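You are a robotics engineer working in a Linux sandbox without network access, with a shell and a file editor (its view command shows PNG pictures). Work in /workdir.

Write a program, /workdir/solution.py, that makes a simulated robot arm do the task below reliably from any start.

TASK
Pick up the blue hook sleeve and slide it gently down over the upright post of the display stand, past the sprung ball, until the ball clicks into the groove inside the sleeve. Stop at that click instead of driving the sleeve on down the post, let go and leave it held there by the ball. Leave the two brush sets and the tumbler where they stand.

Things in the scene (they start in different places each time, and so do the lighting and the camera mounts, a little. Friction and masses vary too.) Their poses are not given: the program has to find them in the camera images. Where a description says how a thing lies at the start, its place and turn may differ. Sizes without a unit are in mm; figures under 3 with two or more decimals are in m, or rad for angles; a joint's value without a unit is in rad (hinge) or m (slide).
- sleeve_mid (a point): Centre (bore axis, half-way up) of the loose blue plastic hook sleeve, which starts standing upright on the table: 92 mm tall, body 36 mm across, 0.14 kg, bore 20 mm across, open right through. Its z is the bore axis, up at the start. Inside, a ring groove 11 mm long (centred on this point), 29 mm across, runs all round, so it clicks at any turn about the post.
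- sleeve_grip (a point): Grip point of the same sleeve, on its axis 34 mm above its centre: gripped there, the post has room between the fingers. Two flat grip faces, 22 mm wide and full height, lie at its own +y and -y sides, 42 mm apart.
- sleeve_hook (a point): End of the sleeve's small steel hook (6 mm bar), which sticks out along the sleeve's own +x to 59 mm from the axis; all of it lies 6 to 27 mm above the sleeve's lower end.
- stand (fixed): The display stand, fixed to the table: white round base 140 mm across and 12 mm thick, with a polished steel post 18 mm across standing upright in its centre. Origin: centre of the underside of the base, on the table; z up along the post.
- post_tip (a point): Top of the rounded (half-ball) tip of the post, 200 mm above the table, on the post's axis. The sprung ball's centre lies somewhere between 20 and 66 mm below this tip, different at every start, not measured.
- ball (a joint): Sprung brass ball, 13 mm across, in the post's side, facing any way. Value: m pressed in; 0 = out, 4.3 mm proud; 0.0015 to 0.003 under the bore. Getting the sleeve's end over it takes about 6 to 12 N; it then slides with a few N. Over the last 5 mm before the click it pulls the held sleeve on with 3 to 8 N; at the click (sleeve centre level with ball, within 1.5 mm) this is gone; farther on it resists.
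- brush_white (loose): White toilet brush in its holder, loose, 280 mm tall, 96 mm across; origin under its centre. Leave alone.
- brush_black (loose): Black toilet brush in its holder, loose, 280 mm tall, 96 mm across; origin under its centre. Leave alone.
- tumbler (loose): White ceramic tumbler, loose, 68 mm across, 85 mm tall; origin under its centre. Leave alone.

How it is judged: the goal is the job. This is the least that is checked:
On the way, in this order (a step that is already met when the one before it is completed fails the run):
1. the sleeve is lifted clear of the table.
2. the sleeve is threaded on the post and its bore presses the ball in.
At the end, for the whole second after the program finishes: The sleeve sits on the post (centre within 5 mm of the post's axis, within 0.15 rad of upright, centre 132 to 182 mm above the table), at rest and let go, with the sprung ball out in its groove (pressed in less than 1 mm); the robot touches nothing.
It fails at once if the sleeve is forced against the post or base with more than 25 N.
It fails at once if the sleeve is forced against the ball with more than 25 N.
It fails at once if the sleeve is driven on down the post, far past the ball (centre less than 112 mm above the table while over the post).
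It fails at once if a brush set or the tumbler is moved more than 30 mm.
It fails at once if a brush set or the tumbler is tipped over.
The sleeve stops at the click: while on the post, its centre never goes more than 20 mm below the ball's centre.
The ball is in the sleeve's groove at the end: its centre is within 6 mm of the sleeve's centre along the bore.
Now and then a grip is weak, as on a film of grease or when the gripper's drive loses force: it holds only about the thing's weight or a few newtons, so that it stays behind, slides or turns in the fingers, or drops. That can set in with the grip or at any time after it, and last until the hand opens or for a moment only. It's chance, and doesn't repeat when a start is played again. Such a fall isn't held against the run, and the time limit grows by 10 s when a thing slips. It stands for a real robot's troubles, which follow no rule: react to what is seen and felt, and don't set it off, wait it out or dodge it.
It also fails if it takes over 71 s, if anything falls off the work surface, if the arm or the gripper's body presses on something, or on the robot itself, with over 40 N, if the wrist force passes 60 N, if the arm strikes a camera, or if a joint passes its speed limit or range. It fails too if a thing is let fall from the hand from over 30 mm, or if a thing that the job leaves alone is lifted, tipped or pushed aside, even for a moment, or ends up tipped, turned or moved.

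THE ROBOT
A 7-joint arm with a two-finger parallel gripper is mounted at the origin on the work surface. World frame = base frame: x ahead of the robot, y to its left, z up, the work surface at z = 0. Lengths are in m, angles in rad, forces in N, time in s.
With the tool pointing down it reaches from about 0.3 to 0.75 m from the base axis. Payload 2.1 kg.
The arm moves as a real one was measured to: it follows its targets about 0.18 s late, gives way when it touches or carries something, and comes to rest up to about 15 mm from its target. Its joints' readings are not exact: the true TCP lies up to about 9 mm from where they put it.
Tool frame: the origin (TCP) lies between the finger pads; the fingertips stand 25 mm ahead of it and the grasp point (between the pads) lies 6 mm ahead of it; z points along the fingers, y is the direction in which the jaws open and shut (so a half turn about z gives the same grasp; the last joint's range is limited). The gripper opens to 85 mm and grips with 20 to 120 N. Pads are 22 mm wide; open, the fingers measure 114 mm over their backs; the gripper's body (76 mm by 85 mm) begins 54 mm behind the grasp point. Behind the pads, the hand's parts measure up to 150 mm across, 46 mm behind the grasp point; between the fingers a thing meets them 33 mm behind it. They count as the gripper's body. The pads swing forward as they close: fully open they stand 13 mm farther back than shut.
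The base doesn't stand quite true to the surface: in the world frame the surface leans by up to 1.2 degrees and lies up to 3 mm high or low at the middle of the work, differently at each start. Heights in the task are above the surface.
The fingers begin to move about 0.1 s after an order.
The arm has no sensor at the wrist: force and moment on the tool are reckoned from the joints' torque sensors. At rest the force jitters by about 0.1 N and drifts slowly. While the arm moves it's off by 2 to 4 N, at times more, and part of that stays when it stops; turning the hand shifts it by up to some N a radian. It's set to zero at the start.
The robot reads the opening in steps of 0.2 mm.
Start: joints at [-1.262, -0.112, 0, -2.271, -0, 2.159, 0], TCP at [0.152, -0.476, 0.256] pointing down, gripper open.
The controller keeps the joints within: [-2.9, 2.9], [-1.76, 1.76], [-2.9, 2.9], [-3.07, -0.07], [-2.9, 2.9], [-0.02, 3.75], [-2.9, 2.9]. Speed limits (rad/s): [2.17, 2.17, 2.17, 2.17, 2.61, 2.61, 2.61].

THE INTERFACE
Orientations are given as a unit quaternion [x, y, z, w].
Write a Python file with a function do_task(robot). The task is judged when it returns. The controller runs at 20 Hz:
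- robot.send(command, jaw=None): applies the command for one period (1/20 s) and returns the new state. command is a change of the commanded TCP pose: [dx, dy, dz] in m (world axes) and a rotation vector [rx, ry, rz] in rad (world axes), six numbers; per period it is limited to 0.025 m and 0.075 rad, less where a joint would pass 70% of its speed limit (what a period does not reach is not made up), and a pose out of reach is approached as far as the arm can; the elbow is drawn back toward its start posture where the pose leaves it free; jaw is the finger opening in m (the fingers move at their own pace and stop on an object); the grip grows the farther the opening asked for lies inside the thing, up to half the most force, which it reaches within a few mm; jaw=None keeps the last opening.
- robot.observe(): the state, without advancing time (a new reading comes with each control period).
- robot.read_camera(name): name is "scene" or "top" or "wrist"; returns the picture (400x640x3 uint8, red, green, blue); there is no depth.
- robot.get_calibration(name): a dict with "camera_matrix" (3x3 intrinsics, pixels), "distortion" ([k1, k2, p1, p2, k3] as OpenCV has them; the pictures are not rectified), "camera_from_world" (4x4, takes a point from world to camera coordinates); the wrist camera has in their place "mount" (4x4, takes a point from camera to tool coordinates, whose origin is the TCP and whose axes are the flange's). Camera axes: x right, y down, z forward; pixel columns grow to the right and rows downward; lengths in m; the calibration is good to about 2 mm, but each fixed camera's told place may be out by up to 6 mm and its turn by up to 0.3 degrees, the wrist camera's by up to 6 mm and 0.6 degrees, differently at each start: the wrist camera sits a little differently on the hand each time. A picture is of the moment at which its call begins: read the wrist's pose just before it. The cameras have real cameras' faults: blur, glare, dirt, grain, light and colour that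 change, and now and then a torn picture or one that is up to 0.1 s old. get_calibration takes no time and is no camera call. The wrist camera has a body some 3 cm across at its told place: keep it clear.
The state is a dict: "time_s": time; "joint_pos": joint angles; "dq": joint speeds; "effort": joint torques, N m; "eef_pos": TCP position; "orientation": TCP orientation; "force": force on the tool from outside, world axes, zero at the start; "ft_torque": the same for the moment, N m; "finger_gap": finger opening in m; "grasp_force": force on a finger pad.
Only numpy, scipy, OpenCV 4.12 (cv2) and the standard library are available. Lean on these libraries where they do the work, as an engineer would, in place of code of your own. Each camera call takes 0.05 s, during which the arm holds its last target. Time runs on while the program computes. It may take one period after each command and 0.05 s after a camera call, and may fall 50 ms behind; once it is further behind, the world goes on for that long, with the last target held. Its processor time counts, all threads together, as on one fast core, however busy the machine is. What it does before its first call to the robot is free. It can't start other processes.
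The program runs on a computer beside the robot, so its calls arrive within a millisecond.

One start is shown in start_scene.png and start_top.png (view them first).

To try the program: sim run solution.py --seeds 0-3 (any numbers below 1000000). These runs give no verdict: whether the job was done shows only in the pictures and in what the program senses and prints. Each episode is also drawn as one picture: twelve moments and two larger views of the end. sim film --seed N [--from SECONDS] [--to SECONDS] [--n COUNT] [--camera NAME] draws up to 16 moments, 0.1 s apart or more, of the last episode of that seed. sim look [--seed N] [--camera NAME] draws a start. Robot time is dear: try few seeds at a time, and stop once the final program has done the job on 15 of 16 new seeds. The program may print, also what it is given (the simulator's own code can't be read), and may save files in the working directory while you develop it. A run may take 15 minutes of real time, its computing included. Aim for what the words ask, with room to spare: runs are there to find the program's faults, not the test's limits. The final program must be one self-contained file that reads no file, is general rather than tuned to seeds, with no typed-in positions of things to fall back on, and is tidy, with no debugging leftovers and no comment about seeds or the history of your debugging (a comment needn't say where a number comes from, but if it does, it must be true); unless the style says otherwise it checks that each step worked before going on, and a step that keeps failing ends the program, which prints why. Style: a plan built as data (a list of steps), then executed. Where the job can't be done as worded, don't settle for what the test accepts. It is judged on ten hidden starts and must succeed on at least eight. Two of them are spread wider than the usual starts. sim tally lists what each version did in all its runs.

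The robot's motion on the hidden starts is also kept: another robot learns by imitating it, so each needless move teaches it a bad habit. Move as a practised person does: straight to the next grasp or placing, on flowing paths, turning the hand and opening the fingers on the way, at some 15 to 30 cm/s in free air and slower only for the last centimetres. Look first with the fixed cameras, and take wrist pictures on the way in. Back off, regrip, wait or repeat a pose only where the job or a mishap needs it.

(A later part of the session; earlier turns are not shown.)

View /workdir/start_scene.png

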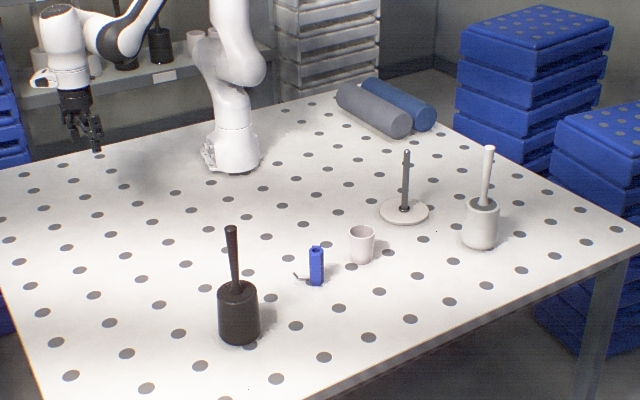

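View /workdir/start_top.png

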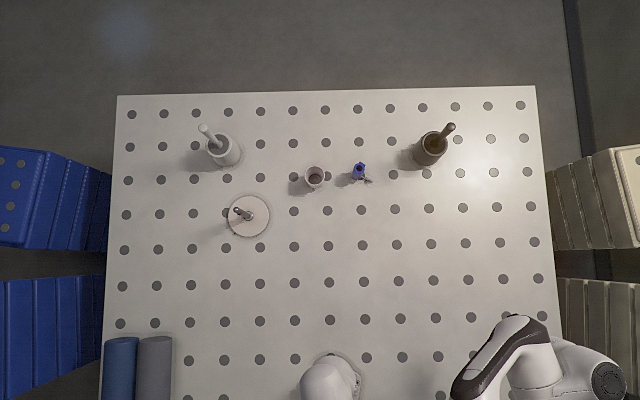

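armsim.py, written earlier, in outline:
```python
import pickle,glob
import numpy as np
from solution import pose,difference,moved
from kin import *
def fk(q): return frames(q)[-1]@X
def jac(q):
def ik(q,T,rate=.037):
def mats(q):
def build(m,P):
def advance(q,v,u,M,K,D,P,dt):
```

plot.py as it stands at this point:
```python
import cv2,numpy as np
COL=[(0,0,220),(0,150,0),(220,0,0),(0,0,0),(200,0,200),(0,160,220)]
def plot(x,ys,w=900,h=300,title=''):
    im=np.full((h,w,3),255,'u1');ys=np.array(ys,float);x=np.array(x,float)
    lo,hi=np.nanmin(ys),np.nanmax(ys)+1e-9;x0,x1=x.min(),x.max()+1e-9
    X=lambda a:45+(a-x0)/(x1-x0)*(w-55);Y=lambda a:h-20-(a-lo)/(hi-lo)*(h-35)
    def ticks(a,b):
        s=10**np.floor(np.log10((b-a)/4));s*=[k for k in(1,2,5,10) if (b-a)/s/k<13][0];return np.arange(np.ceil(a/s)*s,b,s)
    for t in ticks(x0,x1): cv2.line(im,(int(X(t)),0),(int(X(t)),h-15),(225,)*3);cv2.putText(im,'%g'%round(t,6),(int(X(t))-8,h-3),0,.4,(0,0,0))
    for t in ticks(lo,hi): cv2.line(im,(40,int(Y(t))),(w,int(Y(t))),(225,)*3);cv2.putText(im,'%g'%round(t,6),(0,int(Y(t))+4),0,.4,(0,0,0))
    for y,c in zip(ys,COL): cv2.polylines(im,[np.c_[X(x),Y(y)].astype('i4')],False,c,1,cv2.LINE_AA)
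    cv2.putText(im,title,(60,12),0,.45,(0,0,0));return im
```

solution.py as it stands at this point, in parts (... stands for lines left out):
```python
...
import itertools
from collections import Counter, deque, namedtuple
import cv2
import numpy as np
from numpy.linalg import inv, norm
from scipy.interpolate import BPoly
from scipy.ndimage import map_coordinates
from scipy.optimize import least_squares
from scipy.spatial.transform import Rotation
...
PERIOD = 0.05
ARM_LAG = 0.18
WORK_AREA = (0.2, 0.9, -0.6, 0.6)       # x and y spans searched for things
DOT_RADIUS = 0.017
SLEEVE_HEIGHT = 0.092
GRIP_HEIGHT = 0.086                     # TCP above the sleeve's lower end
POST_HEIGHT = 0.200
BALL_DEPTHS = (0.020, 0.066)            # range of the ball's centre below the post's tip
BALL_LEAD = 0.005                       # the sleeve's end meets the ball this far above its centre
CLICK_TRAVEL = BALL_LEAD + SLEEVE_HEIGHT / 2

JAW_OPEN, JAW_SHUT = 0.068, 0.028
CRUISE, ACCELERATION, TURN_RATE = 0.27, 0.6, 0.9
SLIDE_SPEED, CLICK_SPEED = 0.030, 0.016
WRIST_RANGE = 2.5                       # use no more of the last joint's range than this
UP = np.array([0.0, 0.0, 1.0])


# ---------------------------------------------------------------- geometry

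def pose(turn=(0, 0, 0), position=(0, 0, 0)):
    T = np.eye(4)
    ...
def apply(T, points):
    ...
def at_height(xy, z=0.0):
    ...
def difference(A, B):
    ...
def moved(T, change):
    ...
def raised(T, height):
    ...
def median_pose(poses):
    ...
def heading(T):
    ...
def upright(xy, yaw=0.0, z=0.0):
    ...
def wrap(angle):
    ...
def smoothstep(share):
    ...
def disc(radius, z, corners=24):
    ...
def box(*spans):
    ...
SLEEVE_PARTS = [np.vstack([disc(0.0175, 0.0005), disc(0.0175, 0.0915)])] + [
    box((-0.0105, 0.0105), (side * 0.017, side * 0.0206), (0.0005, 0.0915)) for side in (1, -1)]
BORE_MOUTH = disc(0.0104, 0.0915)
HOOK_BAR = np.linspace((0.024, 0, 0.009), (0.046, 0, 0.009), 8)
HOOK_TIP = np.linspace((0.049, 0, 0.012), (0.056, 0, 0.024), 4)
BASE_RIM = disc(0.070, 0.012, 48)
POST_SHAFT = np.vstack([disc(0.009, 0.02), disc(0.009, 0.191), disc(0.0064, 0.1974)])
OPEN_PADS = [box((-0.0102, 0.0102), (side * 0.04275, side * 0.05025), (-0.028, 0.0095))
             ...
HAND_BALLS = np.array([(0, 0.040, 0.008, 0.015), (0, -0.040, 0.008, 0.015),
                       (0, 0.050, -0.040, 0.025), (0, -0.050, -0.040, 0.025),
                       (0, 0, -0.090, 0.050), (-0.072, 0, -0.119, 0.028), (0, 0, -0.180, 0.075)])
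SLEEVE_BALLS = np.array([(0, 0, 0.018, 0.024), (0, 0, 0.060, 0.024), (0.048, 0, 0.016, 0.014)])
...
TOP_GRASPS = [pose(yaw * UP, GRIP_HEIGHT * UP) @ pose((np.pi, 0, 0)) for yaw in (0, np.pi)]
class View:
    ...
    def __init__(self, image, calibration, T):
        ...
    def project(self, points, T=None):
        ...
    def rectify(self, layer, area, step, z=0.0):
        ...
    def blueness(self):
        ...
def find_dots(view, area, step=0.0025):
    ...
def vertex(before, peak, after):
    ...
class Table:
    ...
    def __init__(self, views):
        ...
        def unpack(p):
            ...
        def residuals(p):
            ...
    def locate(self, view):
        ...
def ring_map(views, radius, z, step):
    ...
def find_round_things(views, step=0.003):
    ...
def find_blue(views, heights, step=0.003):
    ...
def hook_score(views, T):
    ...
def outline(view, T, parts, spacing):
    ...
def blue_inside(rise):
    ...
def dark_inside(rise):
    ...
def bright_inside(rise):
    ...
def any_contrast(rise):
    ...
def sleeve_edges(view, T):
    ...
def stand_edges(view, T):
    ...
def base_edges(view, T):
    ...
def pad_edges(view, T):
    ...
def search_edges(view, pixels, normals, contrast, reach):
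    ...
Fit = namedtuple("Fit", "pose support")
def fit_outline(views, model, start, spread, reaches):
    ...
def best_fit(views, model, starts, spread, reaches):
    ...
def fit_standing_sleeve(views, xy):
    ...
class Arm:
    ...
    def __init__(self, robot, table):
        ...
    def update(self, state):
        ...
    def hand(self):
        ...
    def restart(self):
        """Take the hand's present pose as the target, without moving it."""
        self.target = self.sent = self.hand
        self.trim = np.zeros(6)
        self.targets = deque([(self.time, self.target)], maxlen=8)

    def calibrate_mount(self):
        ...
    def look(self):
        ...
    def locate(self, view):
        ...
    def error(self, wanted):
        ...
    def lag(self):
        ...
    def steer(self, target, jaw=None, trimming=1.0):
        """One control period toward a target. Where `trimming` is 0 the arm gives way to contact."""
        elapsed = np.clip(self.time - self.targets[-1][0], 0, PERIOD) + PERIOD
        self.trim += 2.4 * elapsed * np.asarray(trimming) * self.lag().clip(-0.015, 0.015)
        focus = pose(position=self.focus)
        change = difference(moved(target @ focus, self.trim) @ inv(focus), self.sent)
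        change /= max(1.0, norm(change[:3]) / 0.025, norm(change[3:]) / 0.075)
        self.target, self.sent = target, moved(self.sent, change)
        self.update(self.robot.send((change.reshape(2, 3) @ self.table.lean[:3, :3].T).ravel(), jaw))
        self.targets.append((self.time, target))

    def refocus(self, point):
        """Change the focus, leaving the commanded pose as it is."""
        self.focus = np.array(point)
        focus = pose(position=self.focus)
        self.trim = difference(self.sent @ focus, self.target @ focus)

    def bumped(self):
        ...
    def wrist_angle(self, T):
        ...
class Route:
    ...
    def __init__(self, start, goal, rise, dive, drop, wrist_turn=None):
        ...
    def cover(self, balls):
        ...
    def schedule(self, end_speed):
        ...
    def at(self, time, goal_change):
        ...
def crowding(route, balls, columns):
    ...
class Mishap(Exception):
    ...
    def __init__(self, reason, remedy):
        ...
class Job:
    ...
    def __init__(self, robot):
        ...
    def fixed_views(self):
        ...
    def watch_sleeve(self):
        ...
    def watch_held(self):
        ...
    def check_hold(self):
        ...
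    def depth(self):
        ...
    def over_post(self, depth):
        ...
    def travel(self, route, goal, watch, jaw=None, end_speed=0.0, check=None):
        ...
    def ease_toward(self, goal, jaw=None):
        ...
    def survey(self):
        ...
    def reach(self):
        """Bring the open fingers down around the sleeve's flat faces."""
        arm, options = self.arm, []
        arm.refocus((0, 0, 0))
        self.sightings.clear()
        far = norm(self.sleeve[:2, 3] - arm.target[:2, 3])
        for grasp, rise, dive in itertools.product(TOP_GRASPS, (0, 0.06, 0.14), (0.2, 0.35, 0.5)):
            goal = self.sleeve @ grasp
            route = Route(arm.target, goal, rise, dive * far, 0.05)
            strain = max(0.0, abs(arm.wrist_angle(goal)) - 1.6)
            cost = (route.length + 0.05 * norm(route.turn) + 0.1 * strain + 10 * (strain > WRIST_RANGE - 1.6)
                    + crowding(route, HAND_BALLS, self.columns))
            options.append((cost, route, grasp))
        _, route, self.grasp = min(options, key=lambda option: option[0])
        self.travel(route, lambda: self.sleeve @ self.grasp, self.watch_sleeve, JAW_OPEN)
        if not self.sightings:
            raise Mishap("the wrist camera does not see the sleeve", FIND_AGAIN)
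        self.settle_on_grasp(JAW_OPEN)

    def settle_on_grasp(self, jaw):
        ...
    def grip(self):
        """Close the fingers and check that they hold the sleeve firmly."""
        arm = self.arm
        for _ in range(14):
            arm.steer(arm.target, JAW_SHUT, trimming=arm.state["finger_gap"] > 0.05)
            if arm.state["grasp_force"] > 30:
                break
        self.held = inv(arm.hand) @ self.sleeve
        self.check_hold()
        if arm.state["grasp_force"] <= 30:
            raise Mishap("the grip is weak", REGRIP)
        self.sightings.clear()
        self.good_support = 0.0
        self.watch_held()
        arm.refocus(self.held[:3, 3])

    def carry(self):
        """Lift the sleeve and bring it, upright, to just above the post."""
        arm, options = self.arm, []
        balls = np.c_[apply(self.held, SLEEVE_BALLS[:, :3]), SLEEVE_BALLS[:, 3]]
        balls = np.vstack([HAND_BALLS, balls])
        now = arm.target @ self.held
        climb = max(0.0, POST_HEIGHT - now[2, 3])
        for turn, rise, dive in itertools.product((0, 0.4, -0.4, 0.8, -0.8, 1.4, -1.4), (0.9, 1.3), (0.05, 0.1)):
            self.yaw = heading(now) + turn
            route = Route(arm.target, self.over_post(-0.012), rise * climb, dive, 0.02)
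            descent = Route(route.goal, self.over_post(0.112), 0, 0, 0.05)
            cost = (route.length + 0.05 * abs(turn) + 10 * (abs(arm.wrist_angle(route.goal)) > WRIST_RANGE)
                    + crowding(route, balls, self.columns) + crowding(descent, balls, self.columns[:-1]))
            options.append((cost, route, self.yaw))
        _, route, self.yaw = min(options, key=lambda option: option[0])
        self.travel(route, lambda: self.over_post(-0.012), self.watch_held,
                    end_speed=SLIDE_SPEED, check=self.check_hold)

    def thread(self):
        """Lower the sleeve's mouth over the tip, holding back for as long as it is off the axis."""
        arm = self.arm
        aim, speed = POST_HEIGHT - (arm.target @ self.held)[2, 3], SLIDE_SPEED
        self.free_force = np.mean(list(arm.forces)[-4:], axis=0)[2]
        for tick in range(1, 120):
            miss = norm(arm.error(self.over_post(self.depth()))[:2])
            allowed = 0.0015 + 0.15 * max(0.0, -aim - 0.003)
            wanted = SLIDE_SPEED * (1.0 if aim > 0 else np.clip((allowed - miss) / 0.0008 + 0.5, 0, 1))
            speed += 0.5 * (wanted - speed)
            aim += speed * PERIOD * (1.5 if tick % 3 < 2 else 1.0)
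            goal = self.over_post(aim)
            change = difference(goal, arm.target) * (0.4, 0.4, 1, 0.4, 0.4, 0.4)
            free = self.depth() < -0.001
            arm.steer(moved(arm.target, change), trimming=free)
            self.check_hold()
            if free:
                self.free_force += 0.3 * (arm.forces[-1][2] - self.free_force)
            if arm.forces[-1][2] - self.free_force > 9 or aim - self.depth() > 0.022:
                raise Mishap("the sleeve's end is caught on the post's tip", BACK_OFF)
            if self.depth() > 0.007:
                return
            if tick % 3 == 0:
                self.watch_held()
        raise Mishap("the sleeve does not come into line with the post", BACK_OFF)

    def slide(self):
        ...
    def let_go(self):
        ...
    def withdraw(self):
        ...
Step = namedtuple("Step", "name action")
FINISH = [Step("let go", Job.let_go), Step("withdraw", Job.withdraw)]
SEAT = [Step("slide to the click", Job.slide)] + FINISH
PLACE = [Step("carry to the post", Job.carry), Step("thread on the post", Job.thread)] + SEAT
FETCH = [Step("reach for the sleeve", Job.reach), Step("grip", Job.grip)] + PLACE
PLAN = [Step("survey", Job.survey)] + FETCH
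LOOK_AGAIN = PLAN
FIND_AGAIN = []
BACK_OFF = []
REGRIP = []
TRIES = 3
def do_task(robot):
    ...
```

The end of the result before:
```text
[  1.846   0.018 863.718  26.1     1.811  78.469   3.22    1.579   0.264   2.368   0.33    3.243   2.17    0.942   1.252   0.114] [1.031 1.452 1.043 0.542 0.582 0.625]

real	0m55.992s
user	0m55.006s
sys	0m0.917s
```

```bash
cd /workdir; cat > tune.py <<'E'
import sys,solution as S
from solution import *
import armsim as A
from multiprocessing import Pool
P=np.load('P.npy')
class Fake:
    def __init__(s,k):
        s.q=A.Q0.copy();s.v=s.q*0;s.qc=s.q.copy();s.T=A.fk(s.q);s.t=0;s.h=[(-1,s.qc),(0,s.qc)];s.P=P.copy();s.P[8:15]*=k;s.log=[]
    def run(s):
        M,K,D=A.build(A.mats(s.q),s.P)
        for _ in range(2):
            ts=[a for a,_ in s.h[-12:]];u=np.array([np.interp(s.t-P[15],ts,[b[j] for _,b in s.h[-12:]]) for j in range(7)])
            s.q,s.v=A.advance(s.q,s.v,u,M,K,D,s.P,.025);s.t+=.025
    def send(s,c,jaw=None):
        s.T=moved(s.T,np.array(c));s.qc=A.ik(s.qc,s.T);s.h+=[(s.t+1e-6,s.qc),(s.t+.025,s.qc)];s.run();return s.observe()
    def observe(s):
        T=A.fk(s.q);return dict(time_s=s.t,eef_pos=T[:3,3],orientation=Rotation.from_matrix(T[:3,:3]).as_quat(),force=np.zeros(3),finger_gap=.041,grasp_force=60,joint_pos=s.q)
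    def get_calibration(s,n): return dict(mount=np.eye(4))
class Tb: lean=np.eye(4)
Arm.calibrate_mount=lambda s:None
def w(j): j.arm.update(j.robot.observe());j.robot.run();j.sightings.append(1)
Job.watch_sleeve=Job.watch_held=w
CASES=[((.565,.118),-176,(.522,-.087)),((.482,-.075),37,(.591,.194)),((.456,.346),9,(.418,-.155)),((.619,-.073),-20,(.47,.207)),((.567,.247),-68,(.39,-.212)),((.512,-.262),-24,(.626,.287)),((.617,-.219),31,(.449,.149)),((.486,.253),128,(.667,-.107))]
def episode(c,k=1):
    r=Fake(k);j=Job(r);j.sleeve=upright(c[0],np.radians(c[1]));j.stand=np.array(c[2]);j.columns=np.array([[*c[2],.012,.2]]);j.arm=Arm(r,Tb)
    tr=[];st=j.arm.steer
    def steer(*a,**k): st(*a,**k);tr.append((r.t,j.arm.lag(),j.arm.hand,j.arm.target))
    j.arm.steer=steer
    so=j.settle_on_grasp;T={}
    def settle(*a): T[0]=r.t;so(*a)
    j.settle_on_grasp=settle
    try:
        j.reach();t1=r.t;e1=max(norm(h[:2,3]-c[0]) for _,_,h,_ in tr if h[2,3]<.115)
        for _ in range(5): j.arm.steer(j.arm.target)
        e0=norm(j.arm.error(j.sleeve@j.grasp)[:2])
        j.held=inv(j.grasp);j.arm.refocus(j.held[:3,3]);j.carry();t2=r.t;j.thread();t3=r.t
        e2=max(norm((h@j.held)[:2,3]-c[2]) for t,_,h,_ in tr if t>t2 and .196<(h@j.held)[2,3]<.202)
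    except (Mishap,ValueError) as m: return [3,20,5,5,5,20],tr
    return [t1-T[0],e1*1e3,e0*1e3,t3-t2,e2*1e3,t3],tr
def trial(p):
    for k,v in p.items(): setattr(S,k,v)
    R=np.array([episode(c,k)[0] for c,k in zip(CASES,[1,1.2,.85,1]*2)]);return p,R.mean(0),R.max(0)
if __name__=='__main__':
    np.set_printoptions(precision=2,suppress=True,linewidth=200)
    with Pool(4) as pool:
        for r in pool.imap(trial,eval(sys.argv[1])): print(*r,flush=True)
E
python - <<'E'
s=open('solution.py').read()
a=s.index("        elapsed = np.clip(self.time - self.targets");b=s.index("        change /= max(1.0")
s=s[:a]+'''        elapsed = np.clip(self.time - self.targets[-1][0], 0, PERIOD) + PERIOD
        speed = norm(self.readings[-1][:3, 3] - self.readings[0][:3, 3]) / (2.5 * PERIOD)
        calm = 1 / (1 + (speed / VG) ** 2)
        lag = np.asarray(trimming) * self.lag().clip(-0.02, 0.02)
        self.trim += elapsed * (KI * calm * lag - LEAK * (1 - calm) * self.trim)
        self.nudge += SM * (KP * lag - self.nudge)
        focus = pose(position=self.focus)
        change = difference(moved(target @ focus, self.trim + self.nudge) @ inv(focus), self.sent)
'''+s[b:]
s=s.replace("        self.trim = np.zeros(6)\n","        self.trim, self.nudge = np.zeros(6), np.zeros(6)\n").replace("self.target @ focus)\n\n    def bumped","self.target @ focus) - self.nudge\n\n    def bumped")
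s=s.replace("UP = np.array","KI,KP,VG,LEAK,SM=2.4,0,10,0,1\nUP = np.array")
open('solution.py','w').write(s)
E
time OMP_NUM_THREADS=1 python tune.py "[dict(KI=2.4,KP=0,VG=10,LEAK=0)]+[dict(KI=i,KP=p,VG=g,LEAK=l) for i in (2.4,3.6) for p in (0.3,.7,1.1) for g,l in ((.06,2),(.12,2),(.12,0))]"
```

```text
{'KI': 2.4, 'KP': 0, 'VG': 10, 'LEAK': 0} [ 1.07  9.17  1.06  2.43  1.75 10.4 ] [ 1.65 10.84  1.42  4.85  2.45 12.9 ]
{'KI': 2.4, 'KP': 0.3, 'VG': 0.06, 'LEAK': 2} [ 0.98  8.34  2.35  2.27  2.77 11.43] [ 3. 20.  5.  5.  5. 20.]
{'KI': 2.4, 'KP': 0.3, 'VG': 0.12, 'LEAK': 2} [0.09 2.58 0.97 2.16 1.8  9.16] [ 0.3   4.04  1.72  3.5   4.35 10.6 ]
{'KI': 2.4, 'KP': 0.3, 'VG': 0.12, 'LEAK': 0} [ 1.14  4.79  0.34  2.36  2.73 10.39] [ 1.9   6.01  0.57  3.45  7.84 11.75]
{'KI': 2.4, 'KP': 0.7, 'VG': 0.06, 'LEAK': 2} [0.46 4.68 1.74 1.76 1.86 9.69] [ 3. 20.  5.  5.  5. 20.]
{'KI': 2.4, 'KP': 0.7, 'VG': 0.12, 'LEAK': 2} [0.07 1.92 1.67 1.84 1.75 8.81] [ 0.2   2.55  2.72  3.05  5.15 10.05]
{'KI': 2.4, 'KP': 0.7, 'VG': 0.12, 'LEAK': 0} [ 0.94  4.2   0.85  2.24  1.08 10.08] [ 1.45  5.5   0.99  2.95  1.42 11.5 ]
{'KI': 2.4, 'KP': 1.1, 'VG': 0.06, 'LEAK': 2} [0.07 2.75 2.27 1.46 1.96 8.43] [0.15 4.36 3.6  2.45 4.21 9.35]
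{'KI': 2.4, 'KP': 1.1, 'VG': 0.12, 'LEAK': 2} [0.08 3.26 2.72 1.56 2.42 8.54] [0.2  5.02 4.06 2.5  3.8  9.5 ]
{'KI': 2.4, 'KP': 1.1, 'VG': 0.12, 'LEAK': 0} [0.88 5.   1.98 1.98 1.62 9.76] [ 1.3   5.66  2.74  2.5   1.9  11.3 ]
{'KI': 3.6, 'KP': 0.3, 'VG': 0.06, 'LEAK': 2} [ 0.86  7.87  1.99  2.28  2.6  11.32] [ 3. 20.  5.  5.  5. 20.]
{'KI': 3.6, 'KP': 0.3, 'VG': 0.12, 'LEAK': 2} [ 0.89  6.53  2.68  2.5   2.13 11.69] [ 3. 20.  5.  5.  5. 20.]
{'KI': 3.6, 'KP': 0.3, 'VG': 0.12, 'LEAK': 0} [0.64 5.53 0.66 1.91 2.32 9.45] [ 1.    7.54  1.43  2.85  7.3  11.  ]
{'KI': 3.6, 'KP': 0.7, 'VG': 0.06, 'LEAK': 2} [0.08 2.19 1.29 1.53 1.3  8.51] [0.25 3.31 1.96 2.75 2.63 9.65]
{'KI': 3.6, 'KP': 0.7, 'VG': 0.12, 'LEAK': 2} [0.23 2.68 1.98 1.68 1.53 8.8 ] [0.95 3.77 3.37 2.55 4.83 9.9 ]
{'KI': 3.6, 'KP': 0.7, 'VG': 0.12, 'LEAK': 0} [0.7  5.   1.01 1.76 1.13 9.36] [ 0.9   6.62  2.28  2.55  1.68 10.75]
{'KI': 3.6, 'KP': 1.1, 'VG': 0.06, 'LEAK': 2} [0.08 2.97 2.46 1.43 1.94 8.4 ] [0.2  4.68 4.02 2.05 2.5  9.45]
{'KI': 3.6, 'KP': 1.1, 'VG': 0.12, 'LEAK': 2} [0.1  3.86 3.18 1.5  2.61 8.5 ] [0.2  5.94 4.08 2.45 4.1  9.5 ]
{'KI': 3.6, 'KP': 1.1, 'VG': 0.12, 'LEAK': 0} [0.59 5.7  3.02 1.74 2.26 9.23] [ 1.45  6.59  4.2   2.3   3.48 10.75]

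real	0m50.150s
user	3m7.815s
sys	0m0.275s
```

```bash
cd /workdir; cat > t16.py <<'E'
from tune import *
from plot import plot
for k,v in eval(sys.argv[1]).items(): setattr(S,k,v)
ims=[]
for c in CASES:
    r,tr=episode(c);tr=[x for x in tr if x[0]>tr[-1][0]-4];t=[x[0] for x in tr];H=inv(TOP_GRASPS[0])
    p=np.array([(x[2]@H)[:3,3]-[*c[2],.2] for x in tr])*1e3;g=np.array([(x[3]@H)[:3,3]-[*c[2],.2] for x in tr])*1e3
    ims.append(np.vstack([plot(t,np.c_[p[:,:2].clip(-10,10),p[:,2].clip(-30,50)/3,g[:,2].clip(-30,50)/3].T,480,300),plot(t,np.degrees([x[1][3:] for x in tr]).T,480,150)]))
cv2.imwrite('pics/a.png',np.vstack([np.hstack(ims[:4]),np.hstack(ims[4:])]))
E
OMP_NUM_THREADS=1 python t16.py "dict(KI=3.2,KP=.6,VG=.08,LEAK=2)"
```

View /workdir/pics/a.png

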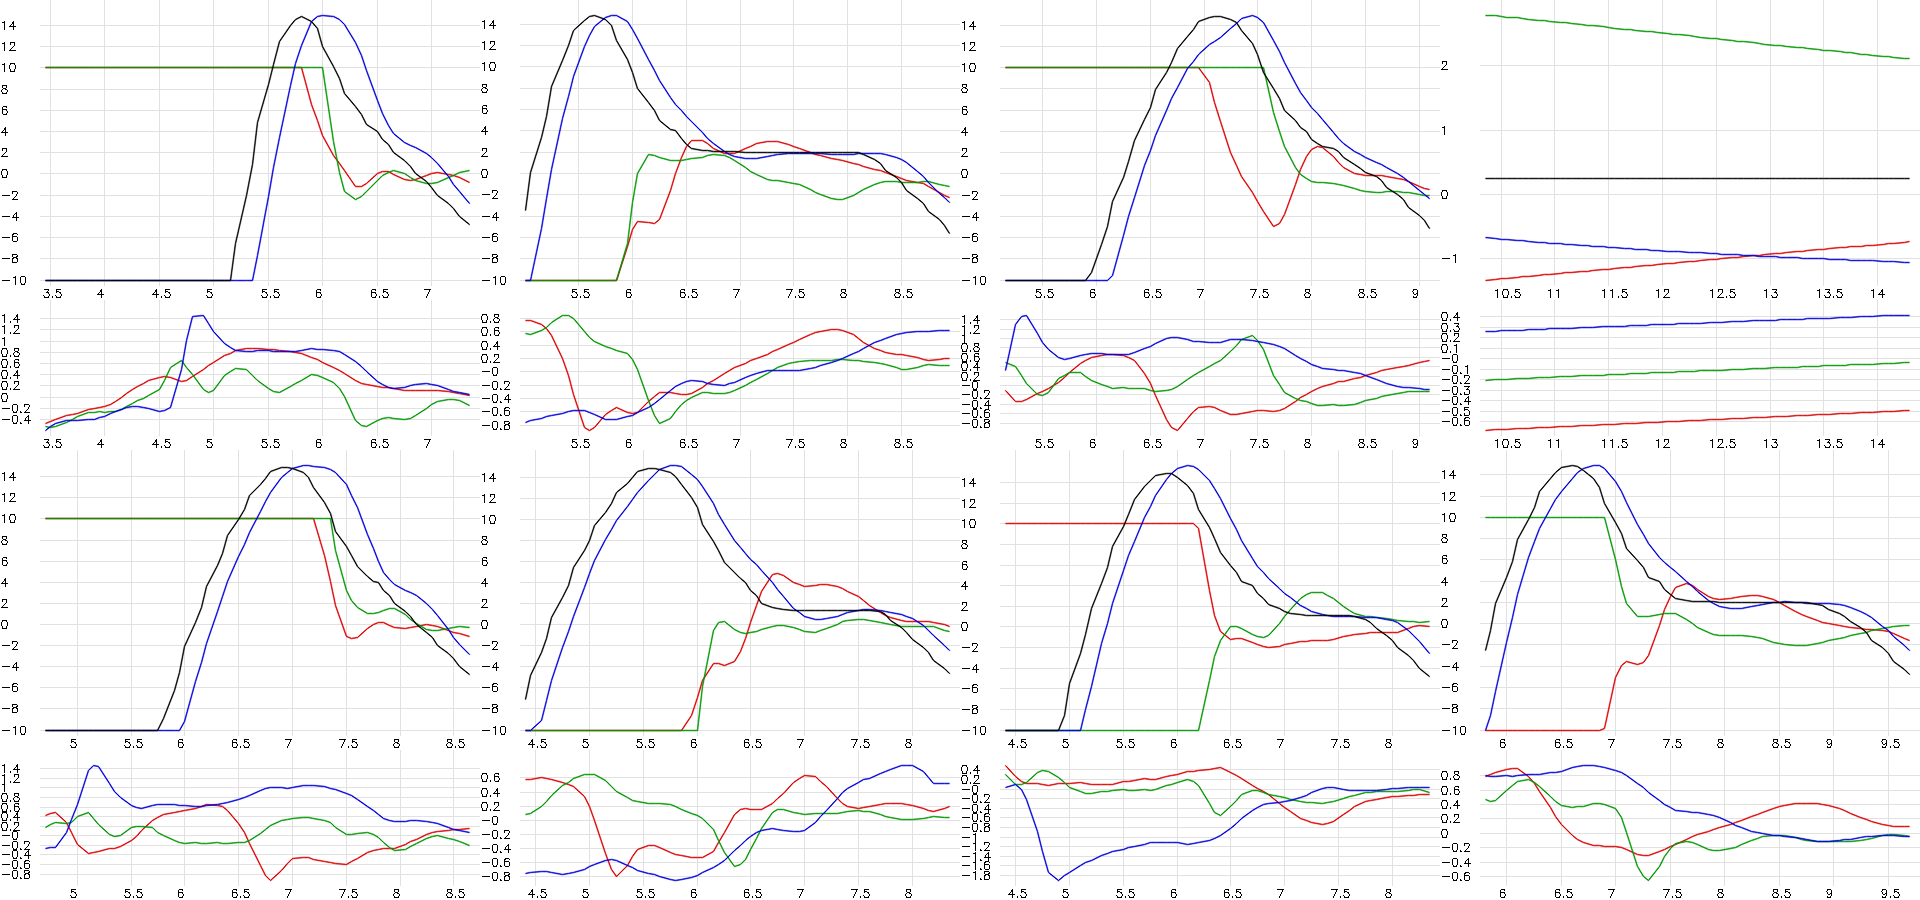

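```bash
cd /workdir; python - <<'E'
s=open('solution.py').read()
s=s.replace("lag = np.asarray(trimming) * self.lag().clip(-0.02, 0.02)","lag = np.asarray(trimming) * self.lag().clip(-0.02, 0.02) * np.repeat([1, KR], 3)")
s=s.replace("""        focus = pose(position=self.focus)
        change = difference(moved(target @ focus, self.trim + self.nudge) @ inv(focus), self.sent)""","""        wrist = pose(position=(0, 0, PIV))
        change = difference(moved(target @ wrist, self.trim + self.nudge) @ inv(wrist), self.sent)""")
a=s.index("    def refocus");b=s.index("    def bumped")
s=s[:a]+s[b:]
s=s.replace("arm.refocus((0, 0, 0))","arm.focus = np.zeros(3)").replace("arm.refocus(self.held[:3, 3])","arm.focus = self.held[:3, 3]")
s=s.replace("KI,KP,VG,LEAK,SM=2.4,0,10,0,1","KI,KP,VG,LEAK,SM,KR,PIV,DROP=3.2,.6,.08,2,1,1,-.2,.02")
s=s.replace("rise * climb, dive, 0.02)","rise * climb, dive, DROP)").replace("free = self.depth() < -0.001","free = aim < 0 or self.depth() < -0.001")
open('solution.py','w').write(s)
E
sed -i 's/j.arm.refocus(j.held\[:3,3\])/j.arm.focus=j.held[:3,3]/' tune.py
OMP_NUM_THREADS=1 python tune.py "[dict(KI=i,KP=p,KR=r,PIV=v,DROP=d) for i,p in ((3.2,.6),(4.2,.7)) for r in (.3,1) for v in(-.1,-.2) for d in (.02,.035)]"
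```

```text
{'KI': 3.2, 'KP': 0.6, 'KR': 0.3, 'PIV': -0.1, 'DROP': 0.02} [0.1  2.42 1.22 1.34 2.24 8.34] [0.3  3.67 1.53 2.7  4.35 9.65]
{'KI': 3.2, 'KP': 0.6, 'KR': 0.3, 'PIV': -0.1, 'DROP': 0.035} [0.1  2.42 1.22 1.33 0.75 8.46] [0.3  3.67 1.53 2.15 1.58 9.25]
{'KI': 3.2, 'KP': 0.6, 'KR': 0.3, 'PIV': -0.2, 'DROP': 0.02} [0.1  2.48 1.33 1.35 2.28 8.35] [0.3  3.74 1.67 2.85 4.48 9.65]
{'KI': 3.2, 'KP': 0.6, 'KR': 0.3, 'PIV': -0.2, 'DROP': 0.035} [0.1  2.48 1.33 1.35 0.75 8.49] [0.3  3.74 1.67 2.25 1.1  9.35]
{'KI': 3.2, 'KP': 0.6, 'KR': 1, 'PIV': -0.1, 'DROP': 0.02} [0.07 2.23 1.53 1.52 1.36 8.49] [0.2  3.41 2.06 2.5  4.05 9.5 ]
{'KI': 3.2, 'KP': 0.6, 'KR': 1, 'PIV': -0.1, 'DROP': 0.035} [0.07 2.23 1.53 1.35 0.94 8.46] [0.2  3.41 2.06 2.15 1.46 9.2 ]
{'KI': 3.2, 'KP': 0.6, 'KR': 1, 'PIV': -0.2, 'DROP': 0.02} [0.06 2.64 1.72 1.56 1.24 8.51] [0.1  3.91 2.2  2.55 1.67 9.55]
{'KI': 3.2, 'KP': 0.6, 'KR': 1, 'PIV': -0.2, 'DROP': 0.035} [0.06 2.64 1.72 1.38 0.95 8.48] [0.1  3.91 2.2  2.05 1.72 9.25]
{'KI': 4.2, 'KP': 0.7, 'KR': 0.3, 'PIV': -0.1, 'DROP': 0.02} [0.08 2.21 1.69 1.44 2.15 8.41] [0.25 3.43 2.81 2.45 4.59 9.45]
{'KI': 4.2, 'KP': 0.7, 'KR': 0.3, 'PIV': -0.1, 'DROP': 0.035} [0.08 2.21 1.69 1.23 0.85 8.34] [0.25 3.43 2.81 1.85 1.37 9.15]
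{'KI': 4.2, 'KP': 0.7, 'KR': 0.3, 'PIV': -0.2, 'DROP': 0.02} [0.07 2.33 1.83 1.44 2.21 8.41] [0.2  3.63 2.86 2.45 4.49 9.45]
{'KI': 4.2, 'KP': 0.7, 'KR': 0.3, 'PIV': -0.2, 'DROP': 0.035} [0.07 2.33 1.83 1.23 0.85 8.33] [0.2  3.63 2.86 1.85 1.36 9.15]
{'KI': 4.2, 'KP': 0.7, 'KR': 1, 'PIV': -0.1, 'DROP': 0.02} [0.07 2.33 2.   1.46 1.15 8.43] [0.2  3.37 3.17 2.25 1.68 9.5 ]
{'KI': 4.2, 'KP': 0.7, 'KR': 1, 'PIV': -0.1, 'DROP': 0.035} [0.07 2.33 2.   1.36 1.35 8.46] [0.2  3.37 3.17 1.75 1.97 9.25]
{'KI': 4.2, 'KP': 0.7, 'KR': 1, 'PIV': -0.2, 'DROP': 0.02} [0.17 3.12 1.8  1.44 1.6  8.51] [0.95 4.56 3.09 2.05 2.72 9.6 ]
{'KI': 4.2, 'KP': 0.7, 'KR': 1, 'PIV': -0.2, 'DROP': 0.035} [0.17 3.12 1.8  1.4  1.64 8.61] [0.95 4.56 3.09 1.85 2.39 9.9 ]
```

```bash
cd /workdir; sed -i 's/DROP=3.2,.6,.08,2,1,1,-.2,.02/DROP=3.6,.6,.08,2,1,.4,-.1,.035/; s/allowed = 0.0015 +/allowed = 0.0018 +/' solution.py; cat solution.py hook.py > dev.py; sim run dev.py --seeds 4-11 | grep -v drawn; python an.py 4;  mv pics/a.png pics/b.png; python an.py $(ls -t data/r_* | sed -n 5,8p | grep -o '[0-9]*')
```

View /workdir/pics/a.png

View /workdir/pics/b.png

```text
seed 4: ran (14.52 s, 0.17 s of it while the program computed)
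  peaks (forces smoothed over 0.04 s; joint_speed as a share of its limit): {'wrist_N': 7.27, 'joint_speed': 0.36}
  printed:
    sleeve left with its centre 154 mm above the table 0.74871206 [ -0.11684104  -0.0536677    1.63771878   5.29349515  -2.32493246
     -11.59408979]
    r_217651384 reach@0.57 grip@3.42 carry@3.77 thread@7.22 slide@8.53 let_go@11.97 withdraw@12.38 ball 0.04158451402845964
seed 5: ran (15.52 s, 0.17 s of it while the program computed)
  peaks (forces smoothed over 0.04 s; joint_speed as a share of its limit): {'wrist_N': 5.73, 'joint_speed': 0.32}
  printed:
    sleeve left with its centre 143 mm above the table 0.75707585 [  0.18071603  -0.1377005    1.03516246   5.92048157 -12.68376816
     -13.08128116]
    r_217662579 reach@0.57 grip@4.92 carry@5.27 thread@8.32 slide@9.07 let_go@12.87 withdraw@13.27 ball 0.05272558778929981
seed 6: ran (13.87 s, 0.17 s of it while the program computed)
  peaks (forces smoothed over 0.04 s; joint_speed as a share of its limit): {'wrist_N': 7.17, 'joint_speed': 0.3}
  printed:
    sleeve left with its centre 171 mm above the table 0.7680212 [  0.9879031    0.24196281   1.17022834   0.39607254 -15.93013416
      -3.39045367]
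    r_217653066 reach@0.57 grip@4.03 carry@4.38 thread@7.28 slide@8.53 let_go@11.32 withdraw@11.72 ball 0.023662055288087097
seed 7: ran (7.47 s, 0.17 s of it while the program computed)
  peaks (forces smoothed over 0.04 s; joint_speed as a share of its limit): {'wrist_N': 4.38, 'joint_speed': 0.4}
  printed:
    carry to the post: the sleeve has left the fingers
    giving up: 'carry to the post' cannot be done
    r_217647151 reach@0.57 grip@5.22 carry@5.58 ball None
seed 8: ran (6.82 s, 0.17 s of it while the program computed)
  peaks (forces smoothed over 0.04 s; joint_speed as a share of its limit): {'wrist_N': 4.27, 'joint_speed': 0.28}
  printed:
    carry to the post: the sleeve has left the fingers
    giving up: 'carry to the post' cannot be done
    r_217686615 reach@0.57 grip@4.57 carry@4.92 ball None
seed 9: ran (15.62 s, 0.17 s of it while the program computed)
  peaks (forces smoothed over 0.04 s; joint_speed as a share of its limit): {'wrist_N': 7.39, 'joint_speed': 0.34}
  printed:
    sleeve left with its centre 134 mm above the table 0.6822528 [-0.36413724  0.09602395  0.82275537 -1.21903114 -6.0700774  14.36412925]
    r_217707428 reach@0.57 grip@4.88 carry@5.22 thread@8.18 slide@8.93 let_go@12.97 withdraw@13.38 ball 0.06233375518311654
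seed 10: ran (14.37 s, 0.17 s of it while the program computed)
  peaks (forces smoothed over 0.04 s; joint_speed as a share of its limit): {'wrist_N': 6.65, 'joint_speed': 0.47}
  printed:
    sleeve left with its centre 146 mm above the table 0.8149949 [  0.42231227  -0.56037      0.36606553  -2.37579831 -15.04980029
     -21.37625714]
    r_217706544 reach@0.57 grip@4.08 carry@4.42 thread@6.88 slide@8.12 let_go@11.78 withdraw@12.18 ball 0.04900230833113428
seed 11: ran (14.11 s, 0.16 s of it while the program computed)
  peaks (forces smoothed over 0.04 s; joint_speed as a share of its limit): {'wrist_N': 7.12, 'joint_speed': 0.32}
  printed:
    sleeve left with its centre 155 mm above the table 0.7897384 [ 1.79716034e-01  5.01373960e-03  2.68048938e-01 -1.17505702e+01
     -1.39689166e+01 -3.75122913e+00]
    r_217708973 reach@0.56 grip@4.06 carry@4.41 thread@7.11 slide@8.36 let_go@11.56 withdraw@11.96 ball 0.04082008995271988
8 run
data/r_217686615.pkl held [-0.0002 -0.0001  0.0867] [-0.0003 -0.0001  0.0867] stand moved [0. 0.]
data/r_217706544.pkl held [0.0002 0.0001 0.0872] [0.0017 0.0002 0.085 ] stand moved [-0.7 -0.8]
data/r_217707428.pkl held [-0.0004 -0.0012  0.0864] [-0.0007 -0.0013  0.0856] stand moved [ 1.3 -0.7]
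data/r_217708973.pkl held [-0.0003 -0.001   0.0855] [-0.0004 -0.001   0.0848] stand moved [-0.5  0. ]
data/r_217662579.pkl held [-0.0002  0.0001  0.0836] [-0.001   0.0001  0.0816] stand moved [1.2 0.2]
data/r_217653066.pkl held [-0.001  -0.0007  0.0859] [-0.001  -0.0009  0.0852] stand moved [-0.5 -1.1]
data/r_217651384.pkl held [ 0.0004 -0.0002  0.0864] [ 0.0004 -0.0001  0.0863] stand moved [ 0.2 -1.1]
data/r_217647151.pkl held [0.0008 0.0003 0.0829] [0.0008 0.0003 0.0829] stand moved [0. 0.]
```

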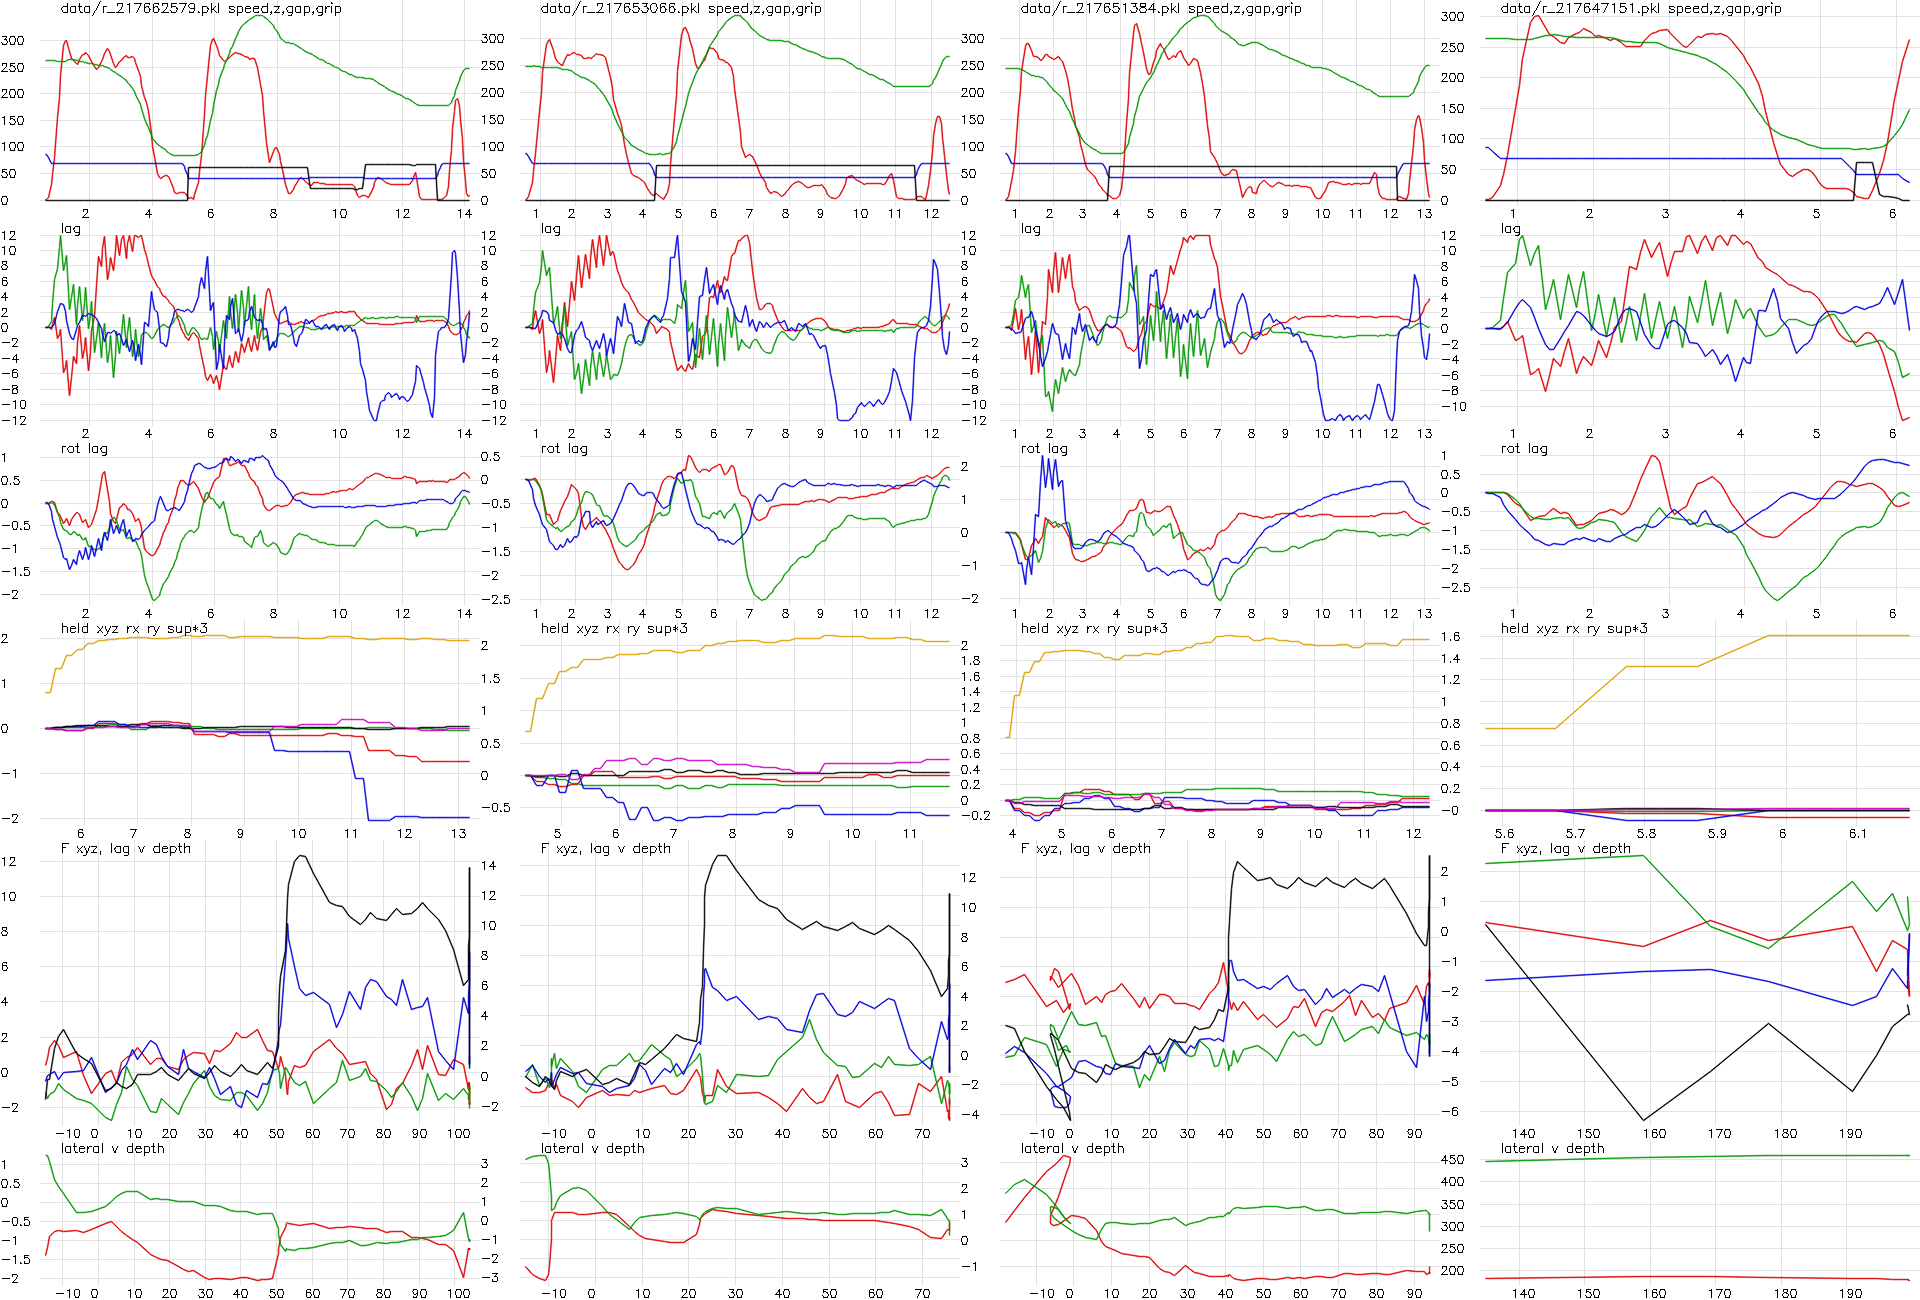

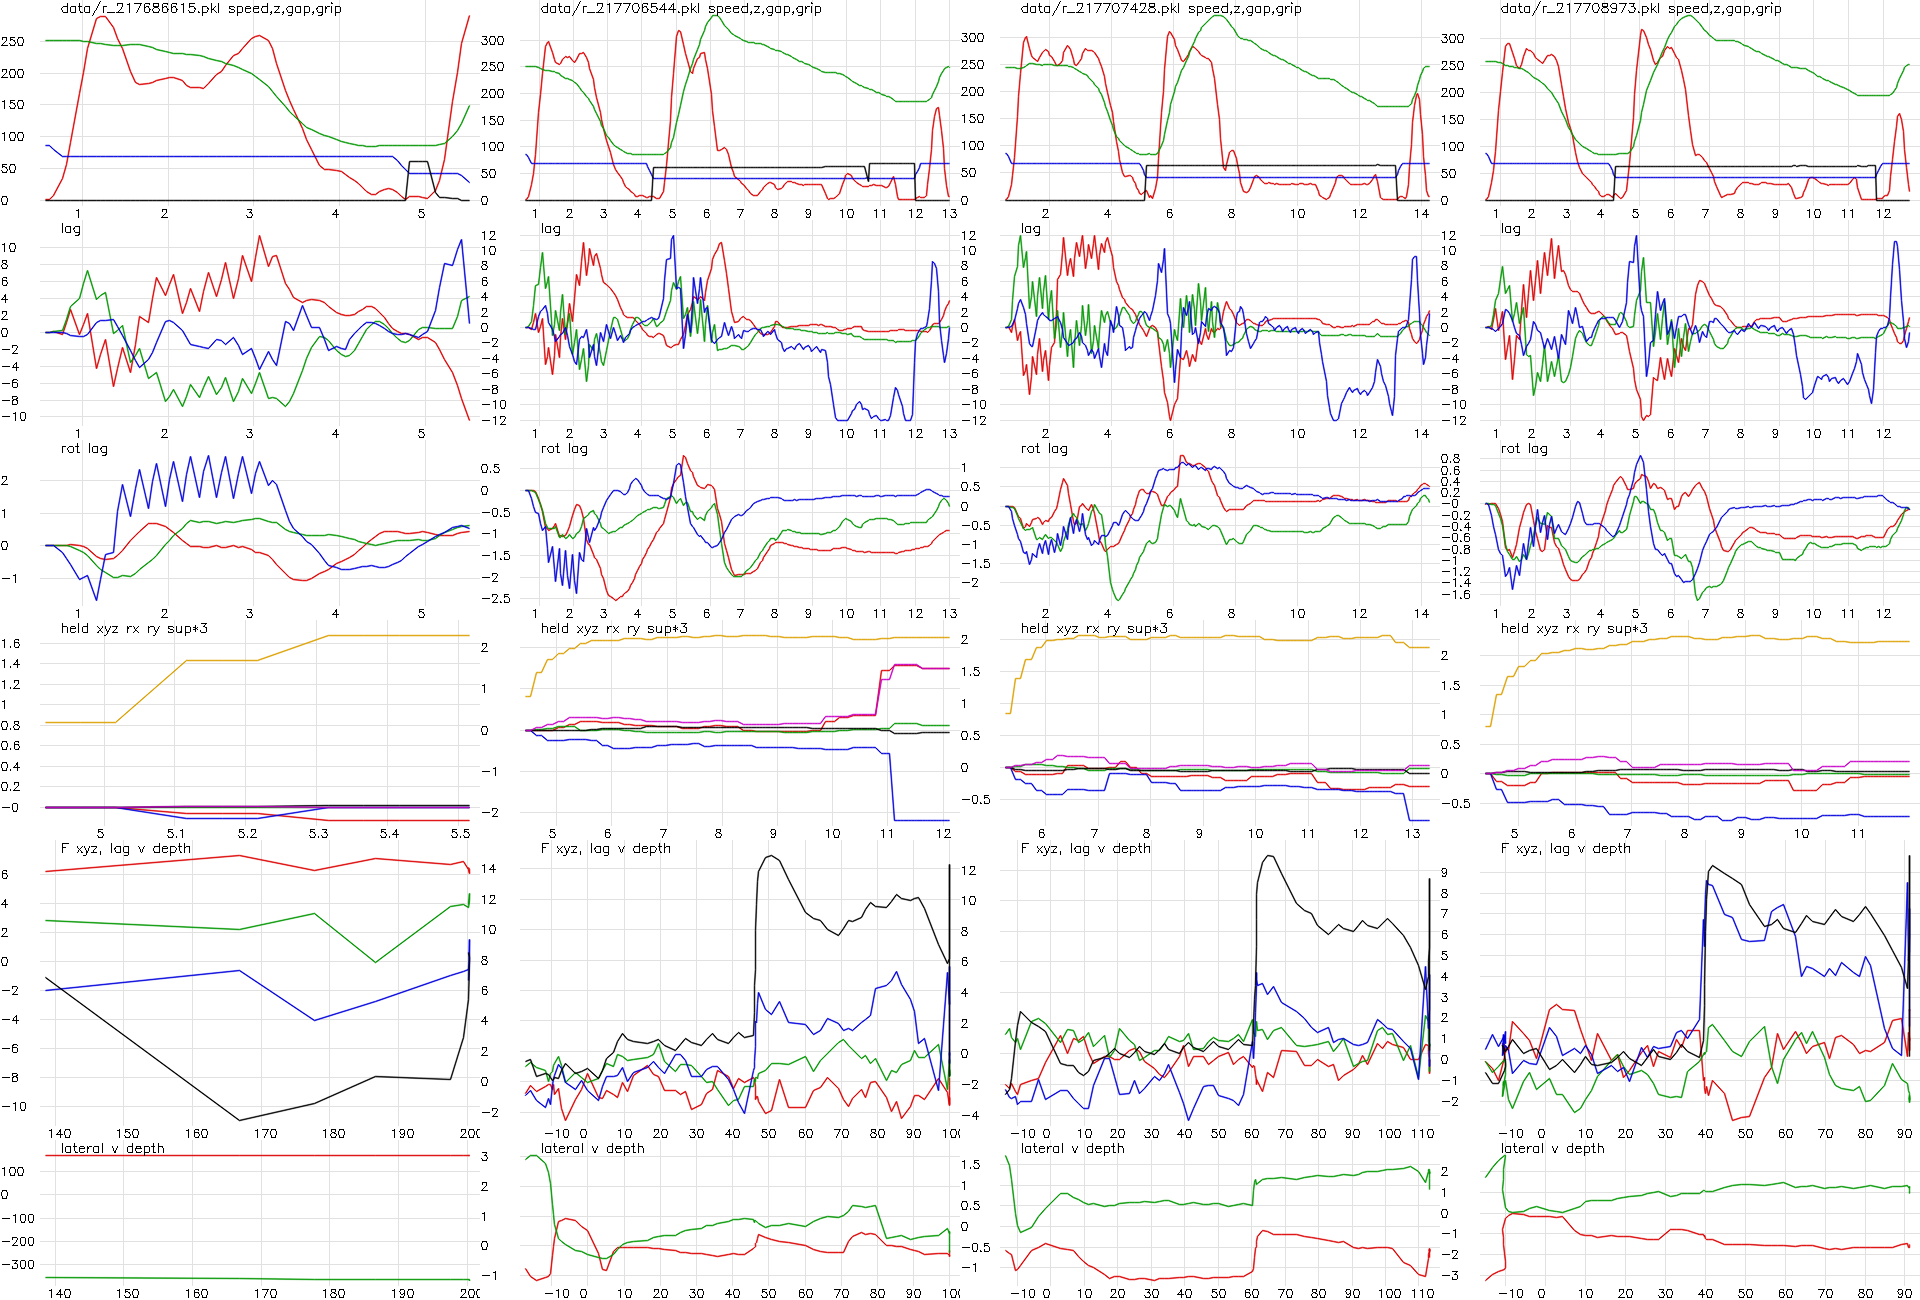

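```bash
cd /workdir; cat > t17.py <<'E'
import pickle,sys,numpy as np
for n in sys.argv[1:]:
    S=pickle.load(open('data/r_%s.pkl'%n,'rb'))['steps'];on=[i for i,s in enumerate(S) if s['ph'] in('carry','thread','slide') and s['state']['grasp_force']<50]
    print(n)
    for s in S[on[0]-3:on[-1]+3][:22]: print('  %s %.2f gap %.1f f %.1f z %.1f'%(s['ph'],s['t'],s['state']['finger_gap']*1e3,s['state']['grasp_force'],s['hand'][2,3]*1e3))
E
python t17.py 217647151 217686615 217662579 217706544; sim film --seed 7 --from 5.4 --to 7.4 --n 8;ls -t pics | head -3
```

```text
217647151
  carry 5.58 gap 41.2 f 61.0 z 83.6
  carry 5.62 gap 41.2 f 61.4 z 83.2
  carry 5.67 gap 41.2 f 61.1 z 83.7
  carry 5.78 gap 41.9 f 8.6 z 86.0
  carry 5.83 gap 41.9 f 5.8 z 88.3
  carry 5.88 gap 41.9 f 5.2 z 92.0
  carry 5.97 gap 41.9 f 3.3 z 104.9
  carry 6.03 gap 41.7 f 3.0 z 113.7
  carry 6.08 gap 34.5 f 0.0 z 124.0
  carry 6.17 gap 28.0 f 0.0 z 148.1
217686615
  carry 4.92 gap 41.0 f 60.8 z 86.6
  carry 4.97 gap 41.0 f 61.3 z 86.3
  carry 5.02 gap 41.0 f 60.9 z 86.3
  carry 5.12 gap 41.9 f 11.4 z 86.6
  carry 5.17 gap 41.9 f 4.6 z 87.3
  carry 5.22 gap 41.9 f 4.0 z 89.2
  carry 5.32 gap 41.9 f 2.7 z 100.1
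  carry 5.37 gap 41.9 f 1.8 z 108.9
  carry 5.42 gap 38.9 f 0.0 z 119.9
  carry 5.52 gap 28.2 f 0.0 z 148.2
217662579
  thread 8.82 gap 41.2 f 61.0 z 283.5
  thread 8.92 gap 41.2 f 61.0 z 279.6
  thread 8.97 gap 41.2 f 61.0 z 277.9
  thread 9.02 gap 41.5 f 33.1 z 276.5
  slide 9.07 gap 41.7 f 22.4 z 275.1
  slide 9.12 gap 41.7 f 21.0 z 273.7
  slide 9.17 gap 41.7 f 20.8 z 272.1
  slide 9.22 gap 41.7 f 20.8 z 270.5
  slide 9.32 gap 41.7 f 20.7 z 267.0
  slide 9.37 gap 41.7 f 20.7 z 265.4
  slide 9.42 gap 41.7 f 20.7 z 263.8
  slide 9.47 gap 41.7 f 20.7 z 262.3
  slide 9.57 gap 41.7 f 20.7 z 259.2
  slide 9.62 gap 41.7 f 20.7 z 257.7
  slide 9.67 gap 41.7 f 20.7 z 256.3
  slide 9.72 gap 41.7 f 20.7 z 254.8
  slide 9.82 gap 41.7 f 20.7 z 251.8
  slide 9.87 gap 41.7 f 20.8 z 250.3
  slide 9.92 gap 41.7 f 20.8 z 248.9
  slide 9.97 gap 41.7 f 20.8 z 247.4
  slide 10.07 gap 41.7 f 20.8 z 244.4
  slide 10.12 gap 41.7 f 20.8 z 242.9
217706544
  slide 10.43 gap 41.0 f 62.2 z 214.4
  slide 10.47 gap 41.0 f 62.5 z 213.1
  slide 10.53 gap 41.0 f 62.7 z 211.9
  slide 10.62 gap 41.5 f 34.3 z 209.4
  slide 10.68 gap 41.0 f 67.9 z 208.2
  slide 10.72 gap 41.0 f 68.0 z 206.8
picture: /workdir/pics/part_0_7.png
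part_0_7.png
a.png
b.png
```

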